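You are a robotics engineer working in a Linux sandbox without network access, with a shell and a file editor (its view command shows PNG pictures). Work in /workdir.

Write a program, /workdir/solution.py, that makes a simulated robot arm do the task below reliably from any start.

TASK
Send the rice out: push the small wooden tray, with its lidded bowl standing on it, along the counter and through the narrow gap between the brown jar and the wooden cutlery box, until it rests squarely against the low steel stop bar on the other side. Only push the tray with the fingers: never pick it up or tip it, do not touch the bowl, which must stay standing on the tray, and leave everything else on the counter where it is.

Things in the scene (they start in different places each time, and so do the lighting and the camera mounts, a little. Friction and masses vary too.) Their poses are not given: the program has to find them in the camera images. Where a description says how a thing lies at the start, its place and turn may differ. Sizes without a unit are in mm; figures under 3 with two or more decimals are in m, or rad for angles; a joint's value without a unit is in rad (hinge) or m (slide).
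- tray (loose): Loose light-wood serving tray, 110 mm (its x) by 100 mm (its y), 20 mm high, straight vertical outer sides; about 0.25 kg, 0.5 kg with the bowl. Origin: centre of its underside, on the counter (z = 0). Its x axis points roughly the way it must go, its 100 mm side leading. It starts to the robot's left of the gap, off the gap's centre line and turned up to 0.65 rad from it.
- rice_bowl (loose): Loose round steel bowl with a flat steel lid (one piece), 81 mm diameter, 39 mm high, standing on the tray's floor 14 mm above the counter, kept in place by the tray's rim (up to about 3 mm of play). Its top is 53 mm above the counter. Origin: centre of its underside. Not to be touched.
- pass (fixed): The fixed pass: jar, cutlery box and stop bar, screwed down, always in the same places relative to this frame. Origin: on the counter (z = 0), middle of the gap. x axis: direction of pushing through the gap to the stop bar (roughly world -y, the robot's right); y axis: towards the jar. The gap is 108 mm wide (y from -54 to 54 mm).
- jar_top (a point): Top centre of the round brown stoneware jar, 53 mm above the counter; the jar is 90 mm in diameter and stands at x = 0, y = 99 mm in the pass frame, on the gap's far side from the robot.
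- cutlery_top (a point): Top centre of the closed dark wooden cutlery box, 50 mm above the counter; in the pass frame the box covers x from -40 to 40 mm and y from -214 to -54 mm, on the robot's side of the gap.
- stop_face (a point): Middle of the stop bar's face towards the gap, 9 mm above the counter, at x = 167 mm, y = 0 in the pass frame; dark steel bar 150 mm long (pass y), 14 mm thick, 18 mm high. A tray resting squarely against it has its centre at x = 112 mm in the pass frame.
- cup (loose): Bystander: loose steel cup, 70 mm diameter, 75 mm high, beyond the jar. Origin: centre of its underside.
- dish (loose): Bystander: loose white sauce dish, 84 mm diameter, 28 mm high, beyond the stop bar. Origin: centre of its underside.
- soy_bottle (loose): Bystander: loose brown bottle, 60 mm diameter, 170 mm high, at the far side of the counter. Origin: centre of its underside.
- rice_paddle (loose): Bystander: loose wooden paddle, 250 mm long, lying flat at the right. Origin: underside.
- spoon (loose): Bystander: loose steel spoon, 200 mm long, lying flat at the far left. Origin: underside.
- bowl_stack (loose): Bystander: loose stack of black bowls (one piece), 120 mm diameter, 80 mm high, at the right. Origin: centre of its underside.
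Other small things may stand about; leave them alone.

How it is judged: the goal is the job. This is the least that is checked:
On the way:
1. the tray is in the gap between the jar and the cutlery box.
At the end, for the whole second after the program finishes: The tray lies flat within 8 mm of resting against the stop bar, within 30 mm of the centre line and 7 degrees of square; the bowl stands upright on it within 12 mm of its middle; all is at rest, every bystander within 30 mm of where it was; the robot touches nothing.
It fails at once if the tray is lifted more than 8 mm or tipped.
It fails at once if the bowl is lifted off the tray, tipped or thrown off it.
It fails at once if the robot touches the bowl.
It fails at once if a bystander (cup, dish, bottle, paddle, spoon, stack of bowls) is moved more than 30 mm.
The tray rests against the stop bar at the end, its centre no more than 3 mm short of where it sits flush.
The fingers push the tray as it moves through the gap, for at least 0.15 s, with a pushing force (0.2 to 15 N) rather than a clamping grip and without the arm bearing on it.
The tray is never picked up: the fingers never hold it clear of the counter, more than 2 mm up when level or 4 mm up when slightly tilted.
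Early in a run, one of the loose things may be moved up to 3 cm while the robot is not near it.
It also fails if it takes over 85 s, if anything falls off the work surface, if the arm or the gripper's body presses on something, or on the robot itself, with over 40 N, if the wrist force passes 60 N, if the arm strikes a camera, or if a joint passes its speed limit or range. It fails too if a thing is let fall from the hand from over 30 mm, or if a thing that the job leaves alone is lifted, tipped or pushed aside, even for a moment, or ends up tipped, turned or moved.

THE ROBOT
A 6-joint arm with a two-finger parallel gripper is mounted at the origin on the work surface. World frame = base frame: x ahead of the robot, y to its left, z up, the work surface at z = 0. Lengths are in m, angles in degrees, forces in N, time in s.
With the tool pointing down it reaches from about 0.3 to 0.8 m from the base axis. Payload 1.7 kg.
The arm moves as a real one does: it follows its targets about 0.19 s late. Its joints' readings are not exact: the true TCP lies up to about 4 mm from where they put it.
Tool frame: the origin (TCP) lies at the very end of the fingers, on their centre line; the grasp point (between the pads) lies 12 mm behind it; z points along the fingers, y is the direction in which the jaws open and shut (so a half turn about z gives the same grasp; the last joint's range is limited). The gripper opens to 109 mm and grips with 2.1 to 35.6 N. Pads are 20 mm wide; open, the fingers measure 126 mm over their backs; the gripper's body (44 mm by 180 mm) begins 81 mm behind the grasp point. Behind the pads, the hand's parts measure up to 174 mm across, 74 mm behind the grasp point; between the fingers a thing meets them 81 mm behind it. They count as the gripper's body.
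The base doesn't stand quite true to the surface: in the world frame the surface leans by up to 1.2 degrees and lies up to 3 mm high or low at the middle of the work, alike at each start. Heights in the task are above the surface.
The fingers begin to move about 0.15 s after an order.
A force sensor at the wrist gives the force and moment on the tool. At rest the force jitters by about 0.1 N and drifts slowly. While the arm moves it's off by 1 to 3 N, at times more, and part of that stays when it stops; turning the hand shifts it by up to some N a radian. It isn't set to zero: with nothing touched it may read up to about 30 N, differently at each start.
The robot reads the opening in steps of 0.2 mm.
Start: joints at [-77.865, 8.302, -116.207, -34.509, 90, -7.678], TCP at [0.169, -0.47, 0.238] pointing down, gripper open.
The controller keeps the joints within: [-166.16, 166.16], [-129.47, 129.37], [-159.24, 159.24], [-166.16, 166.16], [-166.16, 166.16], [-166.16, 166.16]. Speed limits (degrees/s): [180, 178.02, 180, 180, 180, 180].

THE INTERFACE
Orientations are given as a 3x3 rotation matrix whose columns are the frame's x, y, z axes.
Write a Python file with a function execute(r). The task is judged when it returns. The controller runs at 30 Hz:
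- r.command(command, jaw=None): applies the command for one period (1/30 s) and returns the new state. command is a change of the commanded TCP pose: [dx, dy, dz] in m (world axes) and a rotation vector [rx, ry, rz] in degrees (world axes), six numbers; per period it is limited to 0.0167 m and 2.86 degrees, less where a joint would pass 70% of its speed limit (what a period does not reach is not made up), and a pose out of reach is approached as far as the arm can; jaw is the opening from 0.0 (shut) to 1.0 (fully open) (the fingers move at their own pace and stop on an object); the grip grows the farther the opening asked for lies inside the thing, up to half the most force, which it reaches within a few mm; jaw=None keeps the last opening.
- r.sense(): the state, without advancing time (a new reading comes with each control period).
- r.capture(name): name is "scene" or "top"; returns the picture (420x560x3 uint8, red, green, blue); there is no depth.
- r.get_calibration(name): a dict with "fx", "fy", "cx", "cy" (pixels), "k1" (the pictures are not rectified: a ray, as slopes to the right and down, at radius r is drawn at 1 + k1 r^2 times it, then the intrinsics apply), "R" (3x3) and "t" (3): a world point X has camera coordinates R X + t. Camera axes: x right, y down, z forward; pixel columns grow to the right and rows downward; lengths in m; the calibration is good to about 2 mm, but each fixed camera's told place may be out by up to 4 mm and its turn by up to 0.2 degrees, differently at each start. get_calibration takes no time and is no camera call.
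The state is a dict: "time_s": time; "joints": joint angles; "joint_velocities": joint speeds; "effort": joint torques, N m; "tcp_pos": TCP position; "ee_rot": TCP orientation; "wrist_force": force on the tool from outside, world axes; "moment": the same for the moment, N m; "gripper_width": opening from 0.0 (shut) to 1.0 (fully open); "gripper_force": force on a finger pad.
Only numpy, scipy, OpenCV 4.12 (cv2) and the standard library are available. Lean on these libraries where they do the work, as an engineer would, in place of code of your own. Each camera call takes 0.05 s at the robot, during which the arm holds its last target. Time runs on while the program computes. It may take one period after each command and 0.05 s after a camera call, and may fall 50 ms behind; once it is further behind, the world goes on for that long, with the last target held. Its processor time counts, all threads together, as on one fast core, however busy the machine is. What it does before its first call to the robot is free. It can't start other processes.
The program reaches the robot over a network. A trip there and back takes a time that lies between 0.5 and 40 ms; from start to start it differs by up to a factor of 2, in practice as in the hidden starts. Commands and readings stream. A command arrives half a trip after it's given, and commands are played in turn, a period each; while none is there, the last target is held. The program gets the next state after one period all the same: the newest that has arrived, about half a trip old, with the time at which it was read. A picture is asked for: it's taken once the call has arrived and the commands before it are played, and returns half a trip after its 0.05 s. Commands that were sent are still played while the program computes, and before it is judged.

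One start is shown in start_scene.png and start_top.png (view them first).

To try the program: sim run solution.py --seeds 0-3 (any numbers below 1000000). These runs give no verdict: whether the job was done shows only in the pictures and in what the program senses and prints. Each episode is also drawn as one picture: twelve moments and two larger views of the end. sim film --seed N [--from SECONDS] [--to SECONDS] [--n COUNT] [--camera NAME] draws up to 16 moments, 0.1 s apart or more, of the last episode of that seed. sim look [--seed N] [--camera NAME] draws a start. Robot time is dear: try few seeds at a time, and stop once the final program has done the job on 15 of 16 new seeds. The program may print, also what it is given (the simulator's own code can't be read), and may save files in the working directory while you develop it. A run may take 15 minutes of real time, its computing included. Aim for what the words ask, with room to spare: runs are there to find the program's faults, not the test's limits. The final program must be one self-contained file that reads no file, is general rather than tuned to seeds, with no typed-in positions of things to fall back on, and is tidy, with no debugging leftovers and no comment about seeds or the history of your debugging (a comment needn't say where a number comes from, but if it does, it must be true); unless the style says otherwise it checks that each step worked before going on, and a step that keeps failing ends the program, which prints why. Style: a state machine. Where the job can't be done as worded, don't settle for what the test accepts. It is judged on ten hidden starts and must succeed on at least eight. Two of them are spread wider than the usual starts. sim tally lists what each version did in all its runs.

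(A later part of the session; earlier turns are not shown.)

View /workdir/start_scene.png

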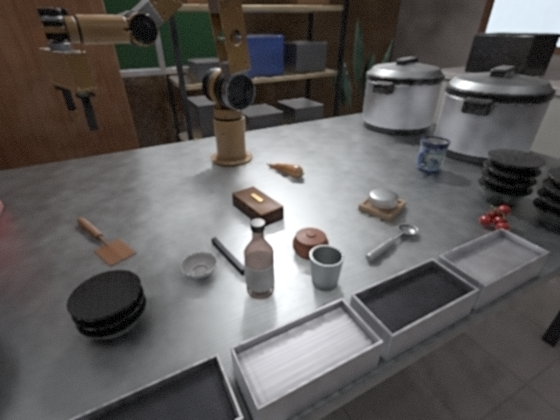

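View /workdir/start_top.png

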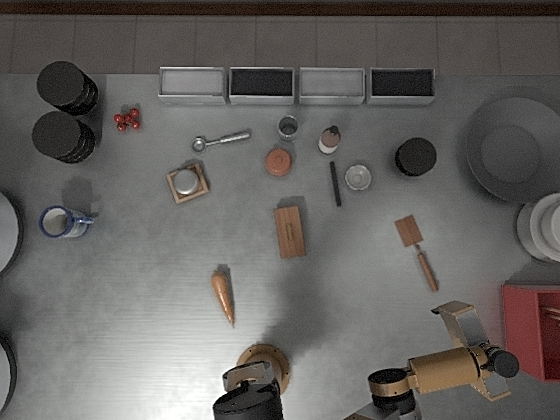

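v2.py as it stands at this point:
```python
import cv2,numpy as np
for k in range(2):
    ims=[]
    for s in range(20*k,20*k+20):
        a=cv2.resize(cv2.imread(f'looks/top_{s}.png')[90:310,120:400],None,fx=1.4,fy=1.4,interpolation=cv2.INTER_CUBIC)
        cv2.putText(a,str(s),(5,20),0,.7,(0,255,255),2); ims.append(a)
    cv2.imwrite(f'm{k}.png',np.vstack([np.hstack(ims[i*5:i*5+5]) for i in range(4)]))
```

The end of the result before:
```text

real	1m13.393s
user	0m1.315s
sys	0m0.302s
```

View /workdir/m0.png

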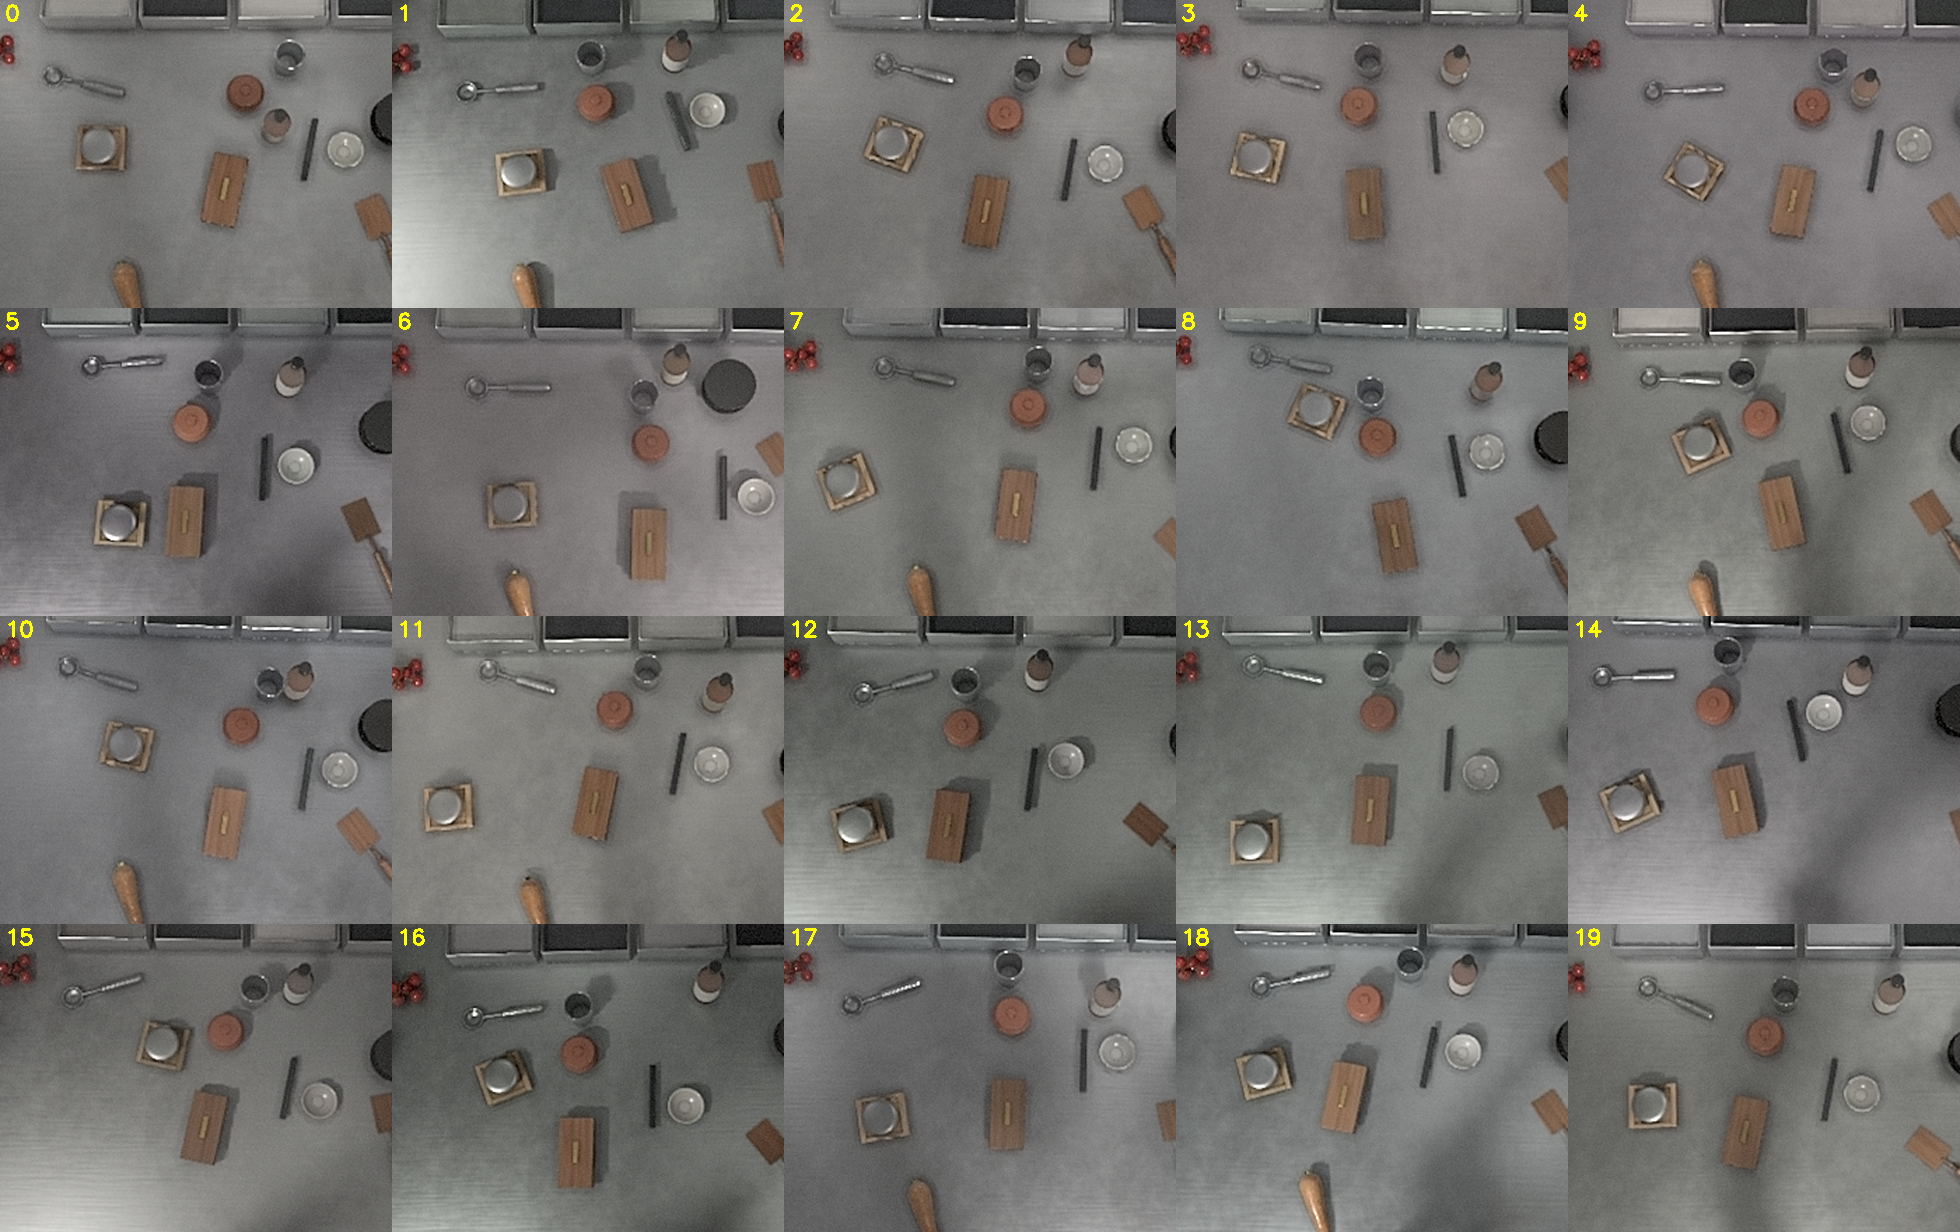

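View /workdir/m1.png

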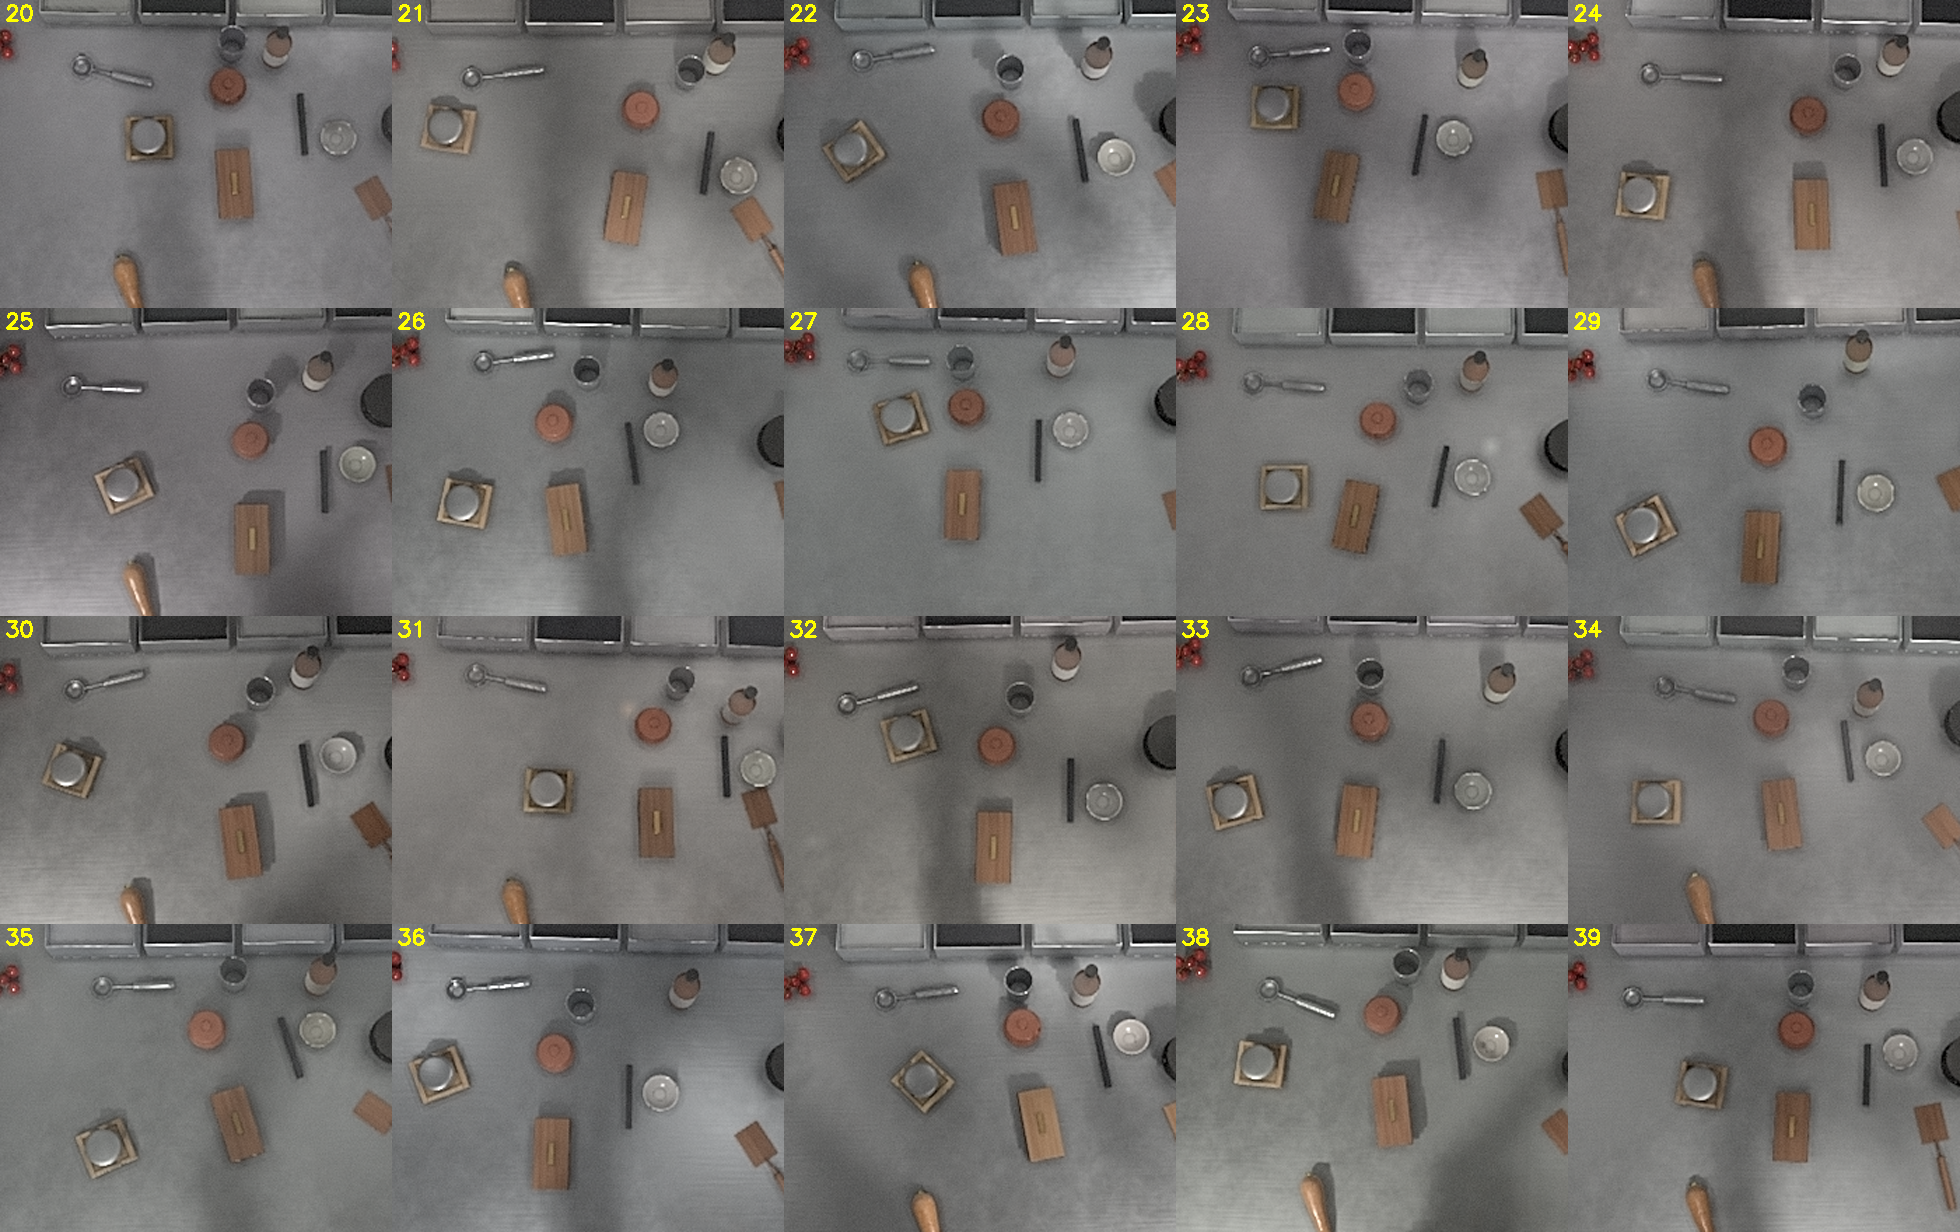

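```bash
cd /workdir; (for s in $(seq 40 119); do p=$(sim look --seed $s --camera top | awk '{print $2}'); mv $p looks/top_$s.png; done); sed -i 's/for k in range(2)/for k in range(6)/' v2.py; python v2.py
cat > v3.py <<'E'
import pickle,glob,cv2,numpy as np
d=pickle.load(open('data/c00_-90204.pkl','rb'))
def ray(c,u,v):
    x=np.array([(u-c['cx'])/c['fx'],(v-c['cy'])/c['fy'],1]); return -c['R'].T@c['t'],c['R'].T@x
def at(c,u,v,z):
    o,r=ray(c,u,v); return o+r*(z-o[2])/r[2]
T,S=d['cal']['top'],d['cal']['scene']
print(ray(T,0,0)[0],ray(S,0,0)[0])
f=lambda x,y,z:at(T,140+(x-1.5)/4,110+(y-1.5)/4,z)[:2]
jar,box,cap=f(622,178,.053),f(563,460,.05),f(722,247,.17)
ey=(jar-box)/np.linalg.norm(jar-box); ex=np.array([ey[1],-ey[0]]); o=jar-.099*ey
print(np.linalg.norm(jar-box),o,'bottle',(cap-o)@ex,(cap-o)@ey)
cap=at(S,190+(1168-960)/4,150+175/4,.17)[:2];print((cap-o)@ex,(cap-o)@ey)
rows=[]
for s in (8,32,27,5):
    im=cv2.imread(f'looks/top_{s}.png').astype('f4')[100:280,130:330]
    w=(im[...,2]-im[...,0])/(im.sum(2)+10)
    rows.append(np.vstack([cv2.resize(im,None,fx=2.5,fy=2.5,interpolation=cv2.INTER_CUBIC),cv2.resize(np.dstack([w*800+40]*3),None,fx=2.5,fy=2.5,interpolation=cv2.INTER_NEAREST)]))
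cv2.imwrite('v.png',np.hstack(rows).clip(0,255).astype('uint8'))
E
python v3.py; python -c "
import cv2,numpy as np
cv2.imwrite('mm.png',cv2.resize(np.vstack([np.hstack([cv2.imread(f'm{k}.png') for k in r]) for r in ((2,3),(4,5))]),None,fx=.52,fy=.52,interpolation=cv2.INTER_AREA))"
```

View /workdir/v.png

View /workdir/mm.png

```text
[ 0.35559182 -0.10529495  1.18862911] [ 1.15786725 -0.40677775  0.5067488 ]
0.23267338157096845 [ 0.60602321 -0.11049159] bottle 0.08524952338084758 0.027514575851816766
0.08707757385469703 0.01775285800006548
```

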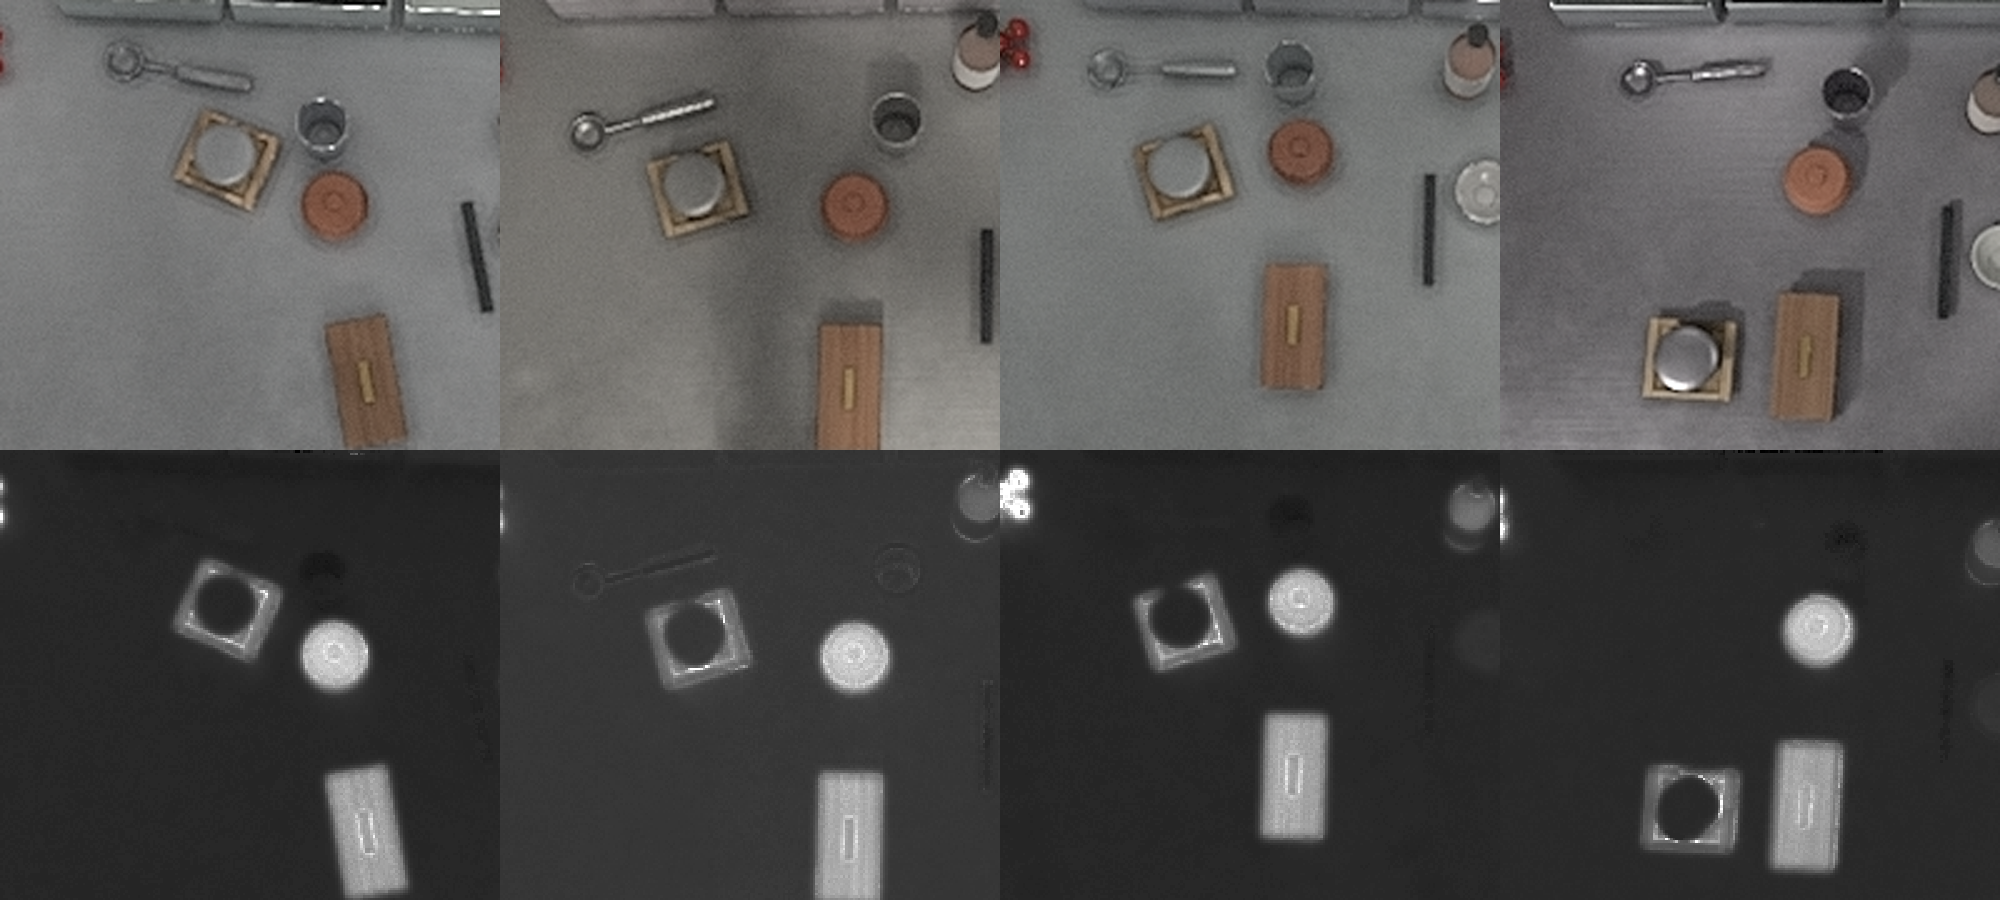

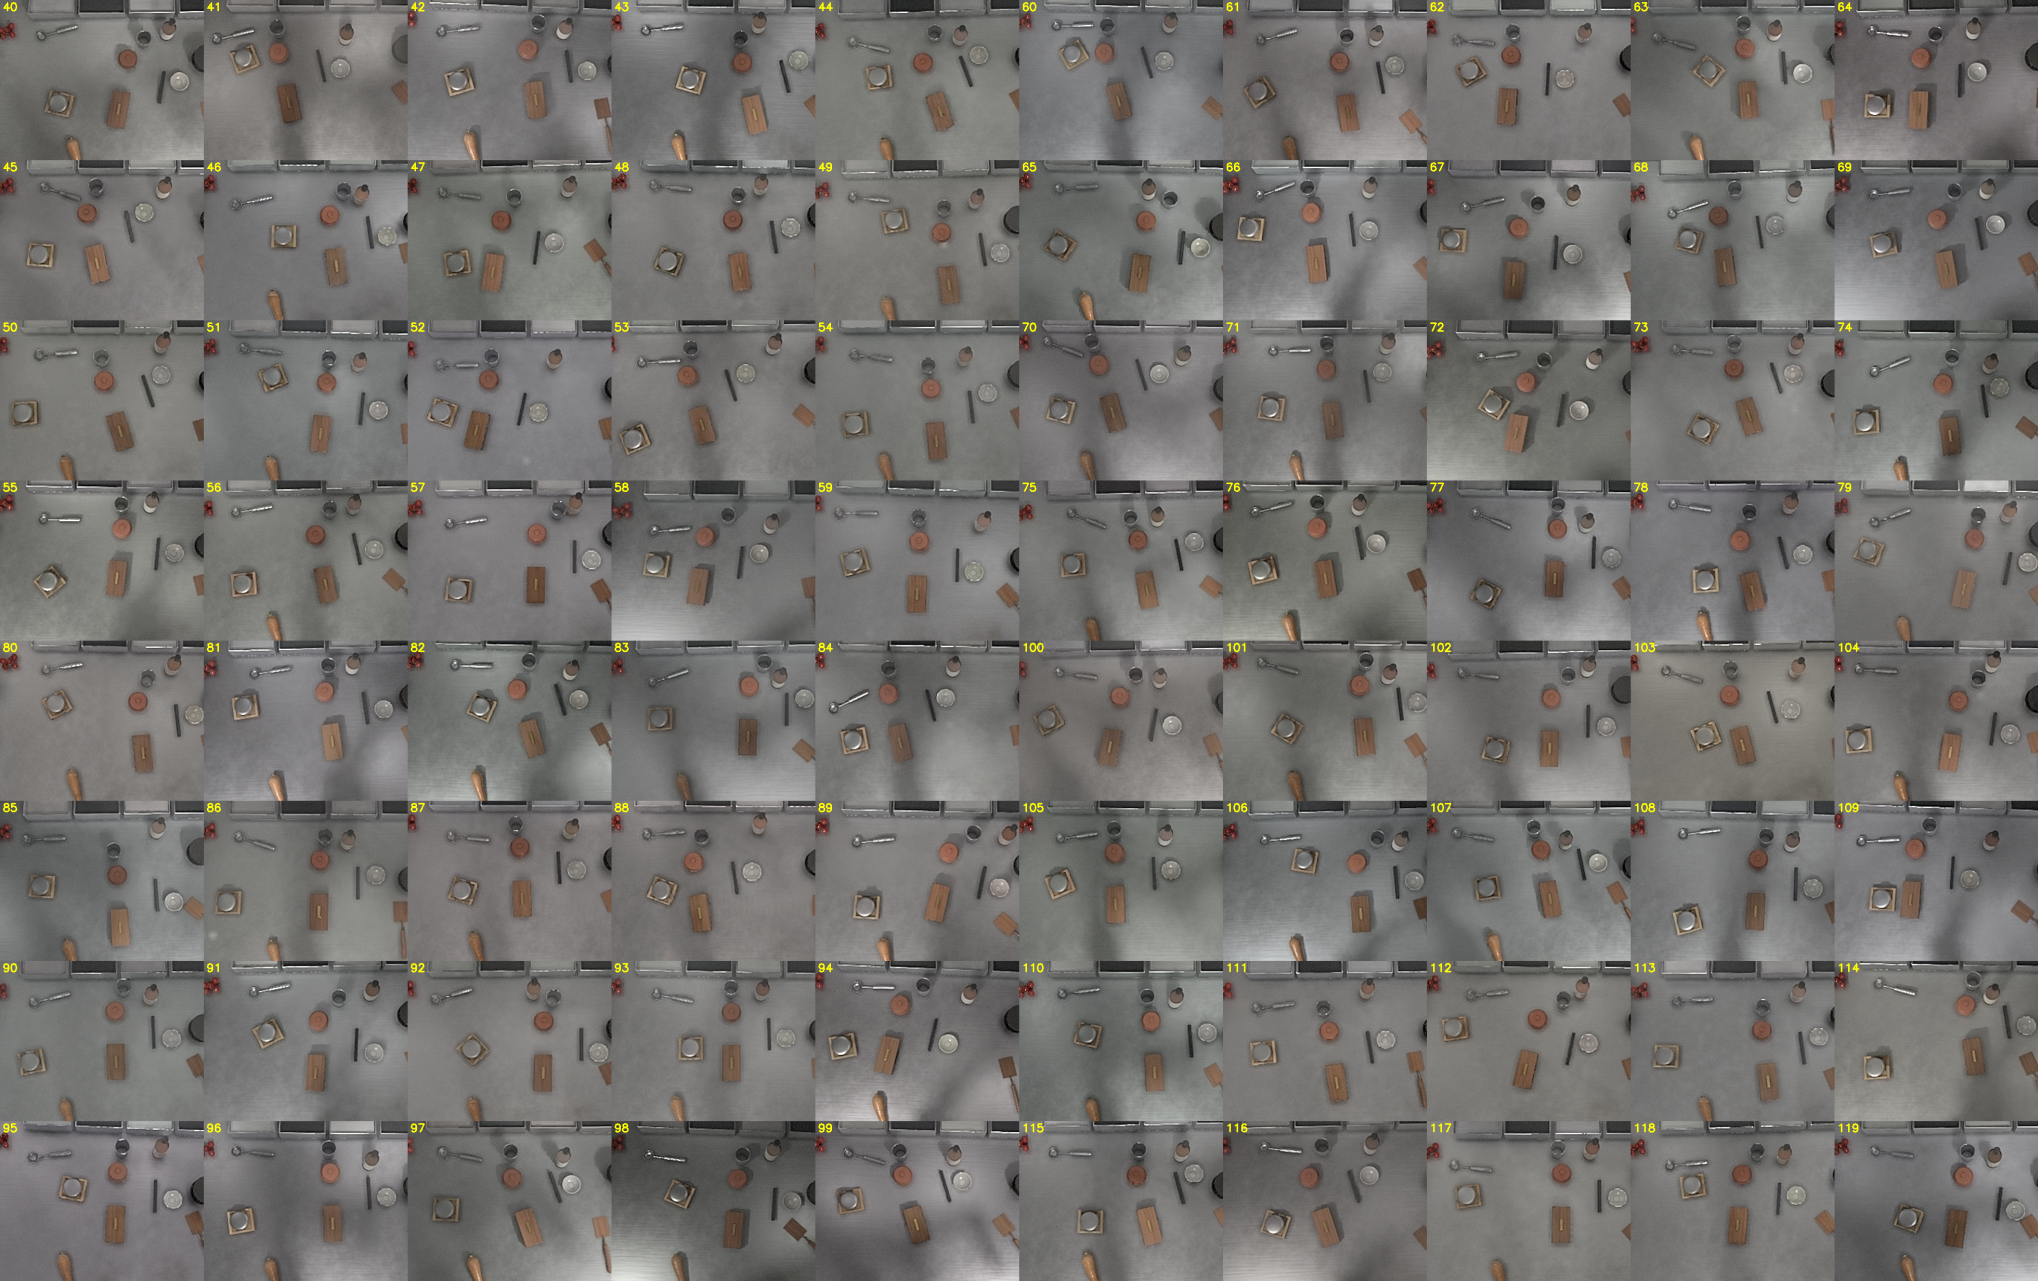

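```bash
cd /workdir; cat > p_vision.py <<'E'
"""Push the rice tray through the gap between jar and cutlery box, up to the stop bar.

The top camera finds the pass, the tray and whatever else stands about. A search
over two-finger pushes brings the tray in front of the gap, looking again after
every push. One straight push then takes it to the bar, which is found by touch.

Planar poses are (x, y, turn) in m and rad, in the pass frame unless named world.
"""
import cv2
import numpy as np
from scipy import ndimage, optimize, sparse, special
from scipy.sparse import csgraph
from scipy.spatial.transform import Rotation

# Things, from the task description.
TRAY_HALF = np.array([0.055, 0.050])
TRAY_HEIGHT = 0.020
BOWL_RADIUS, BOWL_HEIGHT = 0.0405, 0.053
JAR_CENTRE, JAR_RADIUS, JAR_HEIGHT = np.array([0.0, 0.099]), 0.045, 0.053
BOX_CENTRE, BOX_HALF, BOX_HEIGHT = np.array([0.0, -0.134]), np.array([0.040, 0.080]), 0.050
BAR_CENTRE, BAR_HALF, BAR_HEIGHT = np.array([0.174, 0.0]), np.array([0.007, 0.075]), 0.018
BOTTLE_RADIUS, BOTTLE_HEIGHT = 0.030, 0.170
FLUSH_X = 0.112
PASS_HEADING = -np.pi / 2       # roughly, in the world

# Vision.
SEARCH_AREA = (0.28, 0.92, -0.45, 0.60)     # world x and y limits of the counter searched
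PLAN_VIEW_CELL = 0.003
TRAY_RIM = 0.009
BLUR = 0.003                    # of the pictures' colour, on the counter


class Failure(Exception):
    """A step has failed for good."""


# ---------------------------------------------------------------- geometry

def rot(angle):
    c, s = np.cos(angle), np.sin(angle)
    return np.array([[c, -s], [s, c]])


def wrap(angle, period=2 * np.pi):
    return (angle + period / 2) % period - period / 2


def from_frame(frame, points):
    return np.asarray(points) @ rot(frame[2]).T + frame[:2]


def to_frame(frame, points):
    return (np.asarray(points) - frame[:2]) @ rot(frame[2])


def compose(frame, pose):
    return np.r_[from_frame(frame, pose[:2]), frame[2] + pose[2]]


def relative(frame, pose):
    return np.r_[to_frame(frame, pose[:2]), wrap(pose[2] - frame[2])]


def box_distance(points, half):
    """Signed distance from a centred rectangle."""
    d = np.abs(points) - half
    return np.linalg.norm(np.maximum(d, 0), axis=-1) + np.minimum(d.max(axis=-1), 0)


def disc_distance(points, radius):
    return np.linalg.norm(points, axis=-1) - radius


def grid(xs, ys):
    return np.stack(np.meshgrid(xs, ys, indexing="ij"), axis=-1)


# ------------------------------------------------------------------ vision

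class Camera:
    """Maps between pixels and points at a given height above the counter."""

    def __init__(self, calibration):
        c = calibration
        self.R, self.t = np.asarray(c["R"]), np.asarray(c["t"])
        self.K = np.array([[c["fx"], 0, c["cx"]], [0, c["fy"], c["cy"]], [0, 0, 1.0]])
        self.k1 = c["k1"]
        self.centre = -self.R.T @ self.t

    def project(self, xy, height):
        p = xy @ self.R[:, :2].T + height * self.R[:, 2] + self.t
        slope = p[..., :2] / p[..., 2:]
        slope = slope * (1 + self.k1 * (slope ** 2).sum(axis=-1, keepdims=True))
        return slope * self.K.diagonal()[:2] + self.K[:2, 2]

    def on_counter(self, pixels):
        slope = cv2.undistortPoints(pixels.reshape(-1, 1, 2).astype(float), self.K,
                                    np.array([self.k1, 0, 0, 0]))[:, 0]
        rays = np.c_[slope, np.ones(len(slope))] @ self.R
        return self.centre[:2] - rays[:, :2] / rays[:, 2:] * self.centre[2]

    def lift(self, xy, height):
        """Where the rays that meet the counter at xy pass the given height."""
        return xy + (self.centre[:2] - xy) * height / self.centre[2]

    def resample(self, image, xy, height):
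        uv = self.project(xy, height).astype(np.float32)
        return cv2.remap(image, uv[..., 0], uv[..., 1], cv2.INTER_LINEAR,
                         borderMode=cv2.BORDER_REPLICATE)


class Picture:
    """The mean of a few frames. Wood and stoneware are warm, the steel counter is not."""

    def __init__(self, camera, frames):
        self.camera = camera
        rgb = np.mean(frames, axis=0, dtype=np.float32)
        self.grey = rgb.mean(axis=2)
        tint = np.median(((rgb[..., 0] - rgb[..., 2]) / (self.grey + 5))[::4, ::4])
        self.warm = rgb[..., 0] - rgb[..., 2] - np.float32(tint) * self.grey
        self.is_warm = np.clip(self.warm / (self.grey + 5) / 0.3, 0, 1)

    def search(self, template, reach, height, turns, area=SEARCH_AREA):
        """Best world pose and score of a template, given as a function of position."""
        xy = grid(np.arange(*area[:2], PLAN_VIEW_CELL), np.arange(*area[2:], PLAN_VIEW_CELL))
        view = self.camera.resample(self.is_warm, xy, height)
        nx, ny = (np.asarray(reach) / PLAN_VIEW_CELL).astype(int)
        window = grid(np.arange(-nx, nx + 1), np.arange(-ny, ny + 1)) * PLAN_VIEW_CELL
        best = None, -np.inf
        for turn in turns:
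            weights = template(window @ rot(turn)).astype(np.float32)
            score = cv2.filter2D(view, -1, weights / weights[weights > 0].sum(),
                                 borderType=cv2.BORDER_CONSTANT)
            at = np.unravel_index(score.argmax(), score.shape)
            if score[at] > best[1]:
                best = np.r_[xy[at], turn], score[at]
        return best

    def patch(self, frame, distance, height, margin):
        """Pixels within a margin of an outline, and where their rays meet the counter."""
        u, v = self.camera.project(frame[:2], height).astype(int)
        rows, columns = self.grey.shape
        pixels = grid(np.arange(max(u - 85, 0), min(u + 85, columns)),
                      np.arange(max(v - 85, 0), min(v + 85, rows))).reshape(-1, 2)
        xy = self.camera.on_counter(pixels)
        keep = distance(to_frame(frame, self.camera.lift(xy, height))) < margin
        return (pixels[keep, 1], pixels[keep, 0]), xy[keep]

    def fit(self, guess, outline, height, regions):
        """Refine a world pose so that the model's regions, each of one free colour,
        explain the picture. Returns the pose and the share left unexplained."""
        index, xy = self.patch(guess, outline, height, 0.012)
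        seen = self.warm[index].astype(float)

        def residual(pose):
            shapes = regions(lambda z: to_frame(pose, self.camera.lift(xy, z)))
            basis = np.stack(shapes + [np.ones(len(xy))], axis=1)
            gram = basis.T @ basis + 1e-3 * np.eye(basis.shape[1])
            return basis @ np.linalg.solve(gram, basis.T @ seen) - seen

        result = optimize.least_squares(residual, guess, x_scale=[0.001, 0.001, 0.01], max_nfev=15,
                                        loss="soft_l1", f_scale=0.3 * seen.std(), xtol=1e-5)
        return result.x, result.fun.std() / seen.std()


def cover(distance):
    """The share of a pixel that a blurred shape covers."""
    return special.ndtr(-distance / BLUR)


def block_regions(at, centre, half, height):
    """A block's top, and the sides that show beside it: those along x and along y."""
    top, foot = at(height) - centre, at(0.0) - centre
    top_x, top_y = cover(np.abs(top) - half).T
    all_x, all_y = cover(np.minimum(np.abs(top), np.abs(foot)) - half).T
    return [top_x * top_y, (all_x - top_x) * top_y, (all_y - top_y) * top_x]


def pass_outline(points):
    return np.minimum(box_distance(points - BOX_CENTRE, BOX_HALF),
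                      disc_distance(points - JAR_CENTRE, JAR_RADIUS))


def pass_regions(at):
    belly = cover(disc_distance(at(JAR_HEIGHT / 2) - JAR_CENTRE, JAR_RADIUS))
    lid = cover(disc_distance(at(0.9 * JAR_HEIGHT) - JAR_CENTRE, 0.8 * JAR_RADIUS))
    return block_regions(at, BOX_CENTRE, BOX_HALF, BOX_HEIGHT) + [belly * (1 - lid), lid]


def pass_template(points):
    d = pass_outline(points)
    return 1.0 * (d < 0) - 1.0 * ((d > 0.003) & (d < 0.018))


def tray_outline(points):
    return box_distance(points, TRAY_HALF)


def tray_regions(at):
    top, *sides = block_regions(at, 0.0, TRAY_HALF, TRAY_HEIGHT)
    floor = cover(np.abs(at(TRAY_HEIGHT)) - TRAY_HALF + TRAY_RIM).prod(axis=1)
    bowl = cover(disc_distance(at(BOWL_HEIGHT - 0.006), BOWL_RADIUS))
    return [part * (1 - bowl) for part in [top - floor, floor] + sides] + [bowl]


def tray_template(points):
    d, r = tray_outline(points), np.linalg.norm(points, axis=-1)
    return 1.0 * ((d < 0) & (r > 0.046)) - 1.0 * (r < 0.028) - 0.6 * ((d > 0.005) & (d < 0.014))


def find_pass(picture):
    """World pose of the pass frame, or None."""
    turns = PASS_HEADING + np.radians(np.arange(-36, 37, 4))
    pose, score = picture.search(pass_template, (0.24, 0.19), BOX_HEIGHT, turns)
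    if score < 0.7:
        return None
    for _ in range(2):
        pose, misfit = picture.fit(pose, pass_outline, BOX_HEIGHT, pass_regions)
    return pose if misfit < 0.4 else None


def find_tray(picture, frame):
    """The tray's pose in the pass frame, or None."""
    turns = frame[2] + np.radians(np.arange(-45, 45, 7.5))
    pose, score = picture.search(tray_template, (0.095, 0.095), TRAY_HEIGHT, turns)
    if score < 0.4:
        return None
    pose, _ = picture.fit(pose, tray_outline, TRAY_HEIGHT, tray_regions)
    # The tray is almost square: try it both ways round.
    fits = [picture.fit(pose + [0, 0, turn], tray_outline, TRAY_HEIGHT, tray_regions)
            for turn in (0, np.pi / 2)]
    pose, misfit = min(fits, key=lambda fit: fit[1])
    DBG.append((score, [f[1] for f in fits]))
    if misfit > 0.5:
        return None
    pose = relative(frame, pose)
    pose[2] = wrap(pose[2], np.pi)
    return pose
DBG=[]
E
cat > t_vis.py <<'E'
import pickle,time,sys
from p_vision import *
cv2.setNumThreads(1)
d=pickle.load(open('data/c00_-90204.pkl','rb')); cam=Camera(d['cal']['top'])
out={}
for s in range(120):
    im=cv2.imread(f'looks/top_{s}.png')[...,::-1]
    t=time.process_time(); P=Picture(cam,[im]); F=find_pass(P); t1=time.process_time(); T=find_tray(P,F); t2=time.process_time()
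    _,mf=P.fit(F,pass_outline,BOX_HEIGHT,pass_regions)
    out[s]=F,T
    print(s,np.round(F*[1e3,1e3,57.3],1),np.round(T*[1e3,1e3,57.3],1),'%.2f %.2f'%(mf,DBG[-1][0]),np.round(DBG[-1][1],2),'%.2f %.2f'%(t1-t,t2-t1))
pickle.dump(out,open('poses.pkl','wb'))
E
OMP_NUM_THREADS=1 python t_vis.py
```

```text
0 [ 605.8 -109.9 -101.8] [-304.3  -92.3   11. ] 0.18 0.72 [0.28 0.44] 0.24 0.18
1 [586.9 -63.8 -72. ] [-215.1   -1.3  -11.5] 0.25 0.71 [0.3  0.47] 0.25 0.17
2 [ 555.3  -56.  -100.4] [-244.1  -14.6  -10. ] 0.27 0.69 [0.26 0.43] 0.24 0.18
3 [575.    8.3 -85.8] [-242.2   -3.9  -15.8] 0.22 0.65 [0.27 0.42] 0.23 0.17
4 [ 575.6 -108.2 -101.3] [-238.5 -103.9  -18.9] 0.24 0.74 [0.24 0.45] 0.23 0.16
5 [ 5.536e+02 -3.000e-01 -9.290e+01] [-150.1 -140.9   -0.6] 0.23 0.70 [0.4  0.58] 0.24 0.19
6 [ 503.  -156.5  -92.6] [-313.5  -54.9    6.3] 0.22 0.65 [0.27 0.45] 0.23 0.17
7 [ 589.3 -115.   -97.5] [-396.5 -125.7   30.1] 0.22 0.70 [0.25 0.41] 0.24 0.17
8 [520.6 -45.  -79.7] [-128.1  189.6  -33.5] 0.23 0.72 [0.29 0.45] 0.25 0.19
9 [567.2 -28.2 -77.2] [-149.2   69.1   11.5] 0.26 0.72 [0.28 0.46] 0.24 0.18
10 [ 566.1 -104.1 -100. ] [-256.7    8.2   -1.2] 0.28 0.75 [0.29 0.45] 0.24 0.17
11 [ 607.1  -59.2 -101.2] [-332.3 -200.2   16.2] 0.27 0.70 [0.26 0.44] 0.25 0.17
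12 [561.6  37.1 -97. ] [-206.9 -153.4   22.2] 0.24 0.72 [0.33 0.51] 0.25 0.16
13 [595.5 -23.3 -93.6] [-261.1 -214.9    5.4] 0.24 0.66 [0.34 0.51] 0.23 0.19
14 [616.5  78.5 -76.7] [-239.1  -77.4   11. ] 0.22 0.67 [0.31 0.47] 0.24 0.17
15 [ 571.2  -63.5 -101.7] [-136.7   39.7   -1. ] 0.29 0.64 [0.29 0.47] 0.23 0.17
16 [519.3   6.5 -90.6] [-175.8   42.1   21.7] 0.30 0.74 [0.31 0.48] 0.21 0.15
17 [607.3 -85.2 -92.7] [-287.3 -151.4   12.5] 0.22 0.66 [0.28 0.44] 0.22 0.16
18 [ 642.    20.5 -101.1] [-199.6 -108.    26. ] 0.24 0.70 [0.29 0.47] 0.20 0.16
19 [ 5.630e+02 -3.000e-01 -1.006e+02] [-225.3 -108.9   13.1] 0.26 0.65 [0.31 0.5 ] 0.20 0.13
20 [620.6 -95.5 -86.6] [-190.4   -9.4   -0.6] 0.24 0.77 [0.29 0.48] 0.21 0.16
21 [ 565.7 -123.1  -99.1] [-4.389e+02 -1.210e+01  3.000e-01] 0.24 0.62 [0.31 0.44] 0.25 0.20
22 [543.9 -77.4 -82.5] [-350.1   71.9   28.5] 0.22 0.67 [0.26 0.41] 0.23 0.18
23 [611.6  39.1 -99.9] [-183.6   32.2    9.1] 0.23 0.71 [0.26 0.44] 0.26 0.16
24 [ 551.6 -120.4  -88.7] [-385.4  -77.3   -6.9] 0.27 0.69 [0.28 0.43] 0.25 0.20
25 [ 512.  -141.5  -89.8] [-292.    -4.    23.4] 0.33 0.65 [0.33 0.48] 0.25 0.19
26 [555.5  50.  -81.4] [-227.2  -56.   -17.7] 0.24 0.71 [0.3  0.48] 0.24 0.22
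27 [591.5  18.3 -91.2] [-155.5   72.1   19. ] 0.23 0.72 [0.25 0.41] 0.25 0.17
28 [ 561.8   -9.  -102.1] [-179.3  -97.8   12.6] 0.27 0.64 [0.27 0.39] 0.24 0.18
29 [498.6 -19.4 -93.2] [-268.8  -98.    31.3] 0.22 0.71 [0.25 0.41] 0.24 0.16
30 [525.8 -99.3 -82.7] [-366.    82.6  -26.4] 0.22 0.61 [0.32 0.48] 0.18 0.12
31 [ 565.7 -167.5  -89.6] [-243.6  -51.3   -2.6] 0.30 0.71 [0.27 0.5 ] 0.17 0.12
32 [516.4 -52.1 -91.2] [-208.3  123.5   18.4] 0.21 0.60 [0.3  0.47] 0.18 0.13
33 [574.8   0.7 -96.2] [-290.3 -118.7   22. ] 0.22 0.68 [0.26 0.42] 0.18 0.12
34 [585.4 -42.8 -84. ] [-284.4  -68.    -5.8] 0.25 0.67 [0.29 0.45] 0.18 0.12
35 [579.2 -69.3 -72.6] [-299.7  -92.2    6.6] 0.19 0.60 [0.29 0.47] 0.17 0.11
36 [520.2  62.3 -90.6] [-270.3   48.9   22.1] 0.22 0.67 [0.3  0.47] 0.17 0.13
37 [ 580.8 -130.6  -80.4] [-249.3   15.   -53.6] 0.17 0.64 [0.26 0.47] 0.17 0.13
38 [612.1 -48.5 -84.1] [-294.2   13.5  -12.3] 0.23 0.64 [0.32 0.48] 0.18 0.12
39 [573.6 -86.2 -92.9] [-214.3  -38.8   -5.1] 0.25 0.71 [0.26 0.47] 0.18 0.11
40 [ 556.9 -113.7 -100.5] [-262.2 -150.4   -3.2] 0.27 0.64 [0.27 0.46] 0.18 0.12
41 [587.3  86.  -76.8] [-155.3  109.7    9.1] 0.22 0.64 [0.26 0.42] 0.17 0.12
42 [ 600.6 -111.3  -82.4] [-324.9   -2.6    9.5] 0.21 0.65 [0.35 0.52] 0.17 0.12
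43 [ 538.4 -164.2  -78.2] [-240.5   73.1  -27.5] 0.20 0.71 [0.28 0.47] 0.18 0.13
44 [544.2 -71.9 -71.4] [-206.8  100.9  -10.4] 0.25 0.67 [0.26 0.45] 0.18 0.12
45 [585.1  30.5 -77.6] [-240.7  -37.5  -16.6] 0.20 0.65 [0.26 0.4 ] 0.19 0.14
46 [ 573.7 -133.1  -83.7] [-215.5   28.6   -6.3] 0.21 0.78 [0.28 0.48] 0.18 0.12
47 [550.3  35.5 -97.6] [-166.5 -113.7   17.1] 0.21 0.73 [0.3  0.44] 0.17 0.12
48 [ 552.  -113.8  -83. ] [-302.6  -48.4  -27.4] 0.19 0.63 [0.29 0.51] 0.18 0.13
49 [ 494.8 -134.3  -83.1] [-202.1  180.4    4.2] 0.20 0.62 [0.24 0.41] 0.18 0.14
50 [550.6 -55.2 -72.7] [-380.1   70.8  -14.1] 0.21 0.63 [0.28 0.37] 0.19 0.13
51 [541.5 -96.6 -96.9] [-244.9   96.7   29.6] 0.29 0.76 [0.25 0.44] 0.17 0.12
52 [ 557.1   97.4 -101.6] [-171.2  -85.1   -6.6] 0.22 0.70 [0.28 0.46] 0.20 0.13
53 [576.9  71.6 -72.1] [-301.   -97.8    6.6] 0.21 0.66 [0.28 0.43] 0.21 0.13
54 [513.2 -86.5 -84.4] [-347.8  -24.7    1.2] 0.22 0.66 [0.3  0.43] 0.19 0.19
55 [607.2 -94.7 -96.3] [-292.2 -173.3   46.3] 0.27 0.65 [0.3  0.47] 0.23 0.16
56 [578.6 -78.2 -78.9] [-351.7  -55.3   -4.8] 0.24 0.73 [0.26 0.44] 0.23 0.18
57 [ 581.3 -134.1  -91.9] [-336.4 -161.3   -2.6] 0.21 0.68 [0.25 0.43] 0.23 0.20
58 [572.1  34.3 -97.1] [-199.2  -55.1   -0.4] 0.31 0.61 [0.34 0.5 ] 0.25 0.13
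59 [546.1 -21.6 -91.9] [-286.1   -0.8   17.7] 0.19 0.66 [0.29 0.47] 0.16 0.12
60 [590.   31.9 -72.8] [-136.3  135.7   14.2] 0.24 0.68 [0.25 0.41] 0.20 0.11
61 [543.4 -95.5 -81.4] [-371.2   21.6   25.2] 0.27 0.70 [0.27 0.47] 0.18 0.14
62 [575.1  69.1 -92.2] [-178.    20.2   33.3] 0.23 0.68 [0.28 0.4 ] 0.19 0.11
63 [603.8 -76.6 -86.5] [-168.9   10.   -42.6] 0.22 0.67 [0.29 0.43] 0.16 0.12
64 [561.8  56.4 -91.2] [-185.4 -118.     0.3] 0.19 0.66 [0.38 0.53] 0.17 0.12
65 [ 546.2 -114.9  -97.4] [-369.2  -55.2  -24.2] 0.21 0.73 [0.3  0.45] 0.17 0.14
66 [586.9  34.3 -83.3] [-279.8   61.9  -11.4] 0.20 0.64 [0.27 0.42] 0.17 0.12
67 [516.6  35.6 -94.2] [-290.6   24.     2.1] 0.25 0.70 [0.28 0.41] 0.18 0.12
68 [571.6  34.1 -81.6] [-145.2   11.4  -23.1] 0.22 0.65 [0.29 0.44] 0.17 0.11
69 [559.3 -36.6 -79.9] [-255.7   29.1    2.2] 0.23 0.64 [0.37 0.53] 0.17 0.11
70 [629.1  56.7 -72.9] [-220.1  -50.1  -30.4] 0.21 0.60 [0.29 0.45] 0.17 0.11
71 [602.3 -33.3 -82.7] [-263.7  -42.7  -14.9] 0.20 0.64 [0.31 0.48] 0.17 0.12
72 [ 545.7   13.  -100. ] [-124.9  -26.2  -21.3] 0.23 0.59 [0.33 0.51] 0.16 0.11
73 [611.6 -49.6 -73. ] [-210.1 -122.2  -44.6] 0.25 0.71 [0.27 0.47] 0.17 0.12
74 [534.7 -57.8 -82.5] [-357.7  -22.9   -2.4] 0.24 0.65 [0.3  0.46] 0.16 0.11
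75 [ 555.1 -106.7  -80.7] [-304.3   37.1   -3.7] 0.31 0.71 [0.26 0.46] 0.17 0.13
76 [610.3   2.9 -80. ] [-271.2  -47.     4.4] 0.22 0.68 [0.35 0.49] 0.21 0.16
77 [ 605.1 -137.7  -93.9] [-296.4 -212.1  -23.3] 0.27 0.75 [0.27 0.47] 0.21 0.15
78 [553.6 -72.  -76.5] [-190.2  -39.2   -9.8] 0.21 0.72 [0.3  0.49] 0.21 0.15
79 [ 560.9 -163.6 -102.9] [-452.   -56.7   -7.1] 0.23 0.59 [0.28 0.42] 0.22 0.18
80 [ 545.8 -182.6  -86.1] [-363.9  115.4   24.1] 0.26 0.70 [0.25 0.39] 0.23 0.17
81 [ 593.3 -113.1  -82.5] [-364.7   80.4    1.2] 0.24 0.64 [0.29 0.47] 0.23 0.18
82 [606.6 -75.8 -74.2] [-176.2   65.5  -39.3] 0.20 0.69 [0.31 0.48] 0.24 0.15
83 [ 615.9 -171.3  -92.9] [-392.1  -64.8    5.4] 0.17 0.65 [0.27 0.43] 0.23 0.17
84 [588.5  90.1 -75.4] [-194.9  -67.3   -2.6] 0.23 0.71 [0.27 0.46] 0.19 0.11
85 [486.8 -88.6 -87.2] [-338.2   67.6   -6.5] 0.29 0.69 [0.29 0.43] 0.16 0.13
86 [553.7 -76.8 -91.2] [-400.7  -95.9    0.7] 0.26 0.61 [0.28 0.45] 0.16 0.12
87 [611.7 -65.9 -87.7] [-262.   -84.7  -18. ] 0.22 0.68 [0.27 0.44] 0.17 0.18
88 [548.4  58.5 -81.4] [-156.    -7.7  -29.8] 0.20 0.65 [0.27 0.48] 0.18 0.11
89 [ 590.7 -134.2 -103.2] [-299.2 -220.3    9.7] 0.20 0.64 [0.34 0.51] 0.16 0.11
90 [596.2 -75.7 -89.1] [-372.8 -121.6   10.8] 0.23 0.57 [0.28 0.43] 0.16 0.14
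91 [551.2 -67.  -92.9] [-224.    33.8   31.1] 0.24 0.71 [0.25 0.42] 0.20 0.13
92 [ 549.4 -163.8  -92. ] [-311.2  -36.9  -43.9] 0.21 0.67 [0.27 0.48] 0.20 0.15
93 [591.2 -95.7 -90.1] [-181.5  -63.5    1.4] 0.24 0.67 [0.25 0.44] 0.19 0.14
94 [ 627.3   84.8 -102.4] [-208.  -136.    23.9] 0.21 0.62 [0.33 0.47] 0.19 0.14
95 [591.3 -81.3 -92.4] [-198.3   19.5   -8.3] 0.22 0.71 [0.3  0.46] 0.19 0.14
96 [ 589.  -128.3  -88.2] [-403.5 -103.     7.9] 0.22 0.69 [0.26 0.43] 0.18 0.12
97 [568.1 -57.6 -71.8] [-322.7   61.   -19.6] 0.20 0.64 [0.31 0.44] 0.16 0.13
98 [ 562.4 -115.3  -95.1] [-253.9    9.3  -18.7] 0.26 0.67 [0.34 0.52] 0.18 0.13
99 [581.1  22.2 -73.6] [-256.3   56.8   -5.5] 0.24 0.75 [0.25 0.41] 0.19 0.12
100 [ 570.9    6.8 -100. ] [-297.5  -57.6   39.8] 0.24 0.58 [0.29 0.4 ] 0.18 0.12
101 [ 619.5 -178.8  -85.9] [-338.4  -70.3  -34.6] 0.22 0.68 [0.26 0.45] 0.18 0.12
102 [ 562.5 -112.   -92.5] [-234.3 -140.7  -10.9] 0.32 0.70 [0.26 0.48] 0.18 0.12
103 [578.2 -27.  -75.5] [-148.   -51.9    7.5] 0.22 0.64 [0.3  0.41] 0.20 0.16
104 [550.5 -98.2 -99.3] [-408.4 -145.4   15. ] 0.22 0.67 [0.29 0.43] 0.18 0.16
105 [586.4  10.  -87.8] [-249.1  -28.8   21.3] 0.21 0.72 [0.27 0.46] 0.20 0.14
106 [ 541.5 -162.1  -87.2] [-232.4  122.1  -13. ] 0.29 0.77 [0.26 0.46] 0.20 0.12
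107 [604.  -86.7 -80. ] [-264.4  -29.3   -1.2] 0.26 0.74 [0.26 0.44] 0.18 0.12
108 [ 556.4 -123.2  -93.5] [-292.5 -189.1   18.5] 0.23 0.74 [0.29 0.46] 0.17 0.12
109 [608.2  87.2 -93.1] [-128.2 -134.3    0.4] 0.20 0.76 [0.28 0.46] 0.18 0.11
110 [ 549.7 -153.4  -87.7] [-286.5   52.4  -14.8] 0.23 0.73 [0.29 0.47] 0.19 0.12
111 [506.4 -48.5 -81.5] [-303.1   48.5   -1.4] 0.27 0.66 [0.25 0.42] 0.24 0.11
112 [ 562.5  -33.  -102.6] [-354.8  -20.1   21.7] 0.20 0.67 [0.25 0.38] 0.17 0.11
113 [ 509.4 -154.8  -84.4] [-433.1   27.8   -6.8] 0.29 0.60 [0.27 0.39] 0.17 0.12
114 [ 622.1 -159.   -82.5] [-425.9 -123.    -4.2] 0.23 0.67 [0.35 0.5 ] 0.18 0.12
115 [ 578.  -107.1  -76.8] [-246.3  -53.5  -14.5] 0.19 0.63 [0.34 0.52] 0.16 0.12
116 [571.8  22.8 -71.2] [-206.2  -49.4  -36.3] 0.21 0.59 [0.36 0.54] 0.17 0.11
117 [ 585.2 -159.4  -91.8] [-417.7  -12.7   11. ] 0.20 0.66 [0.24 0.39] 0.18 0.11
118 [582.  -50.1 -94.2] [-218.3   33.2   13.1] 0.19 0.70 [0.24 0.4 ] 0.16 0.11
119 [ 570.9 -122.2  -98.6] [-214.  -120.   -10.8] 0.20 0.71 [0.28 0.43] 0.17 0.13
```

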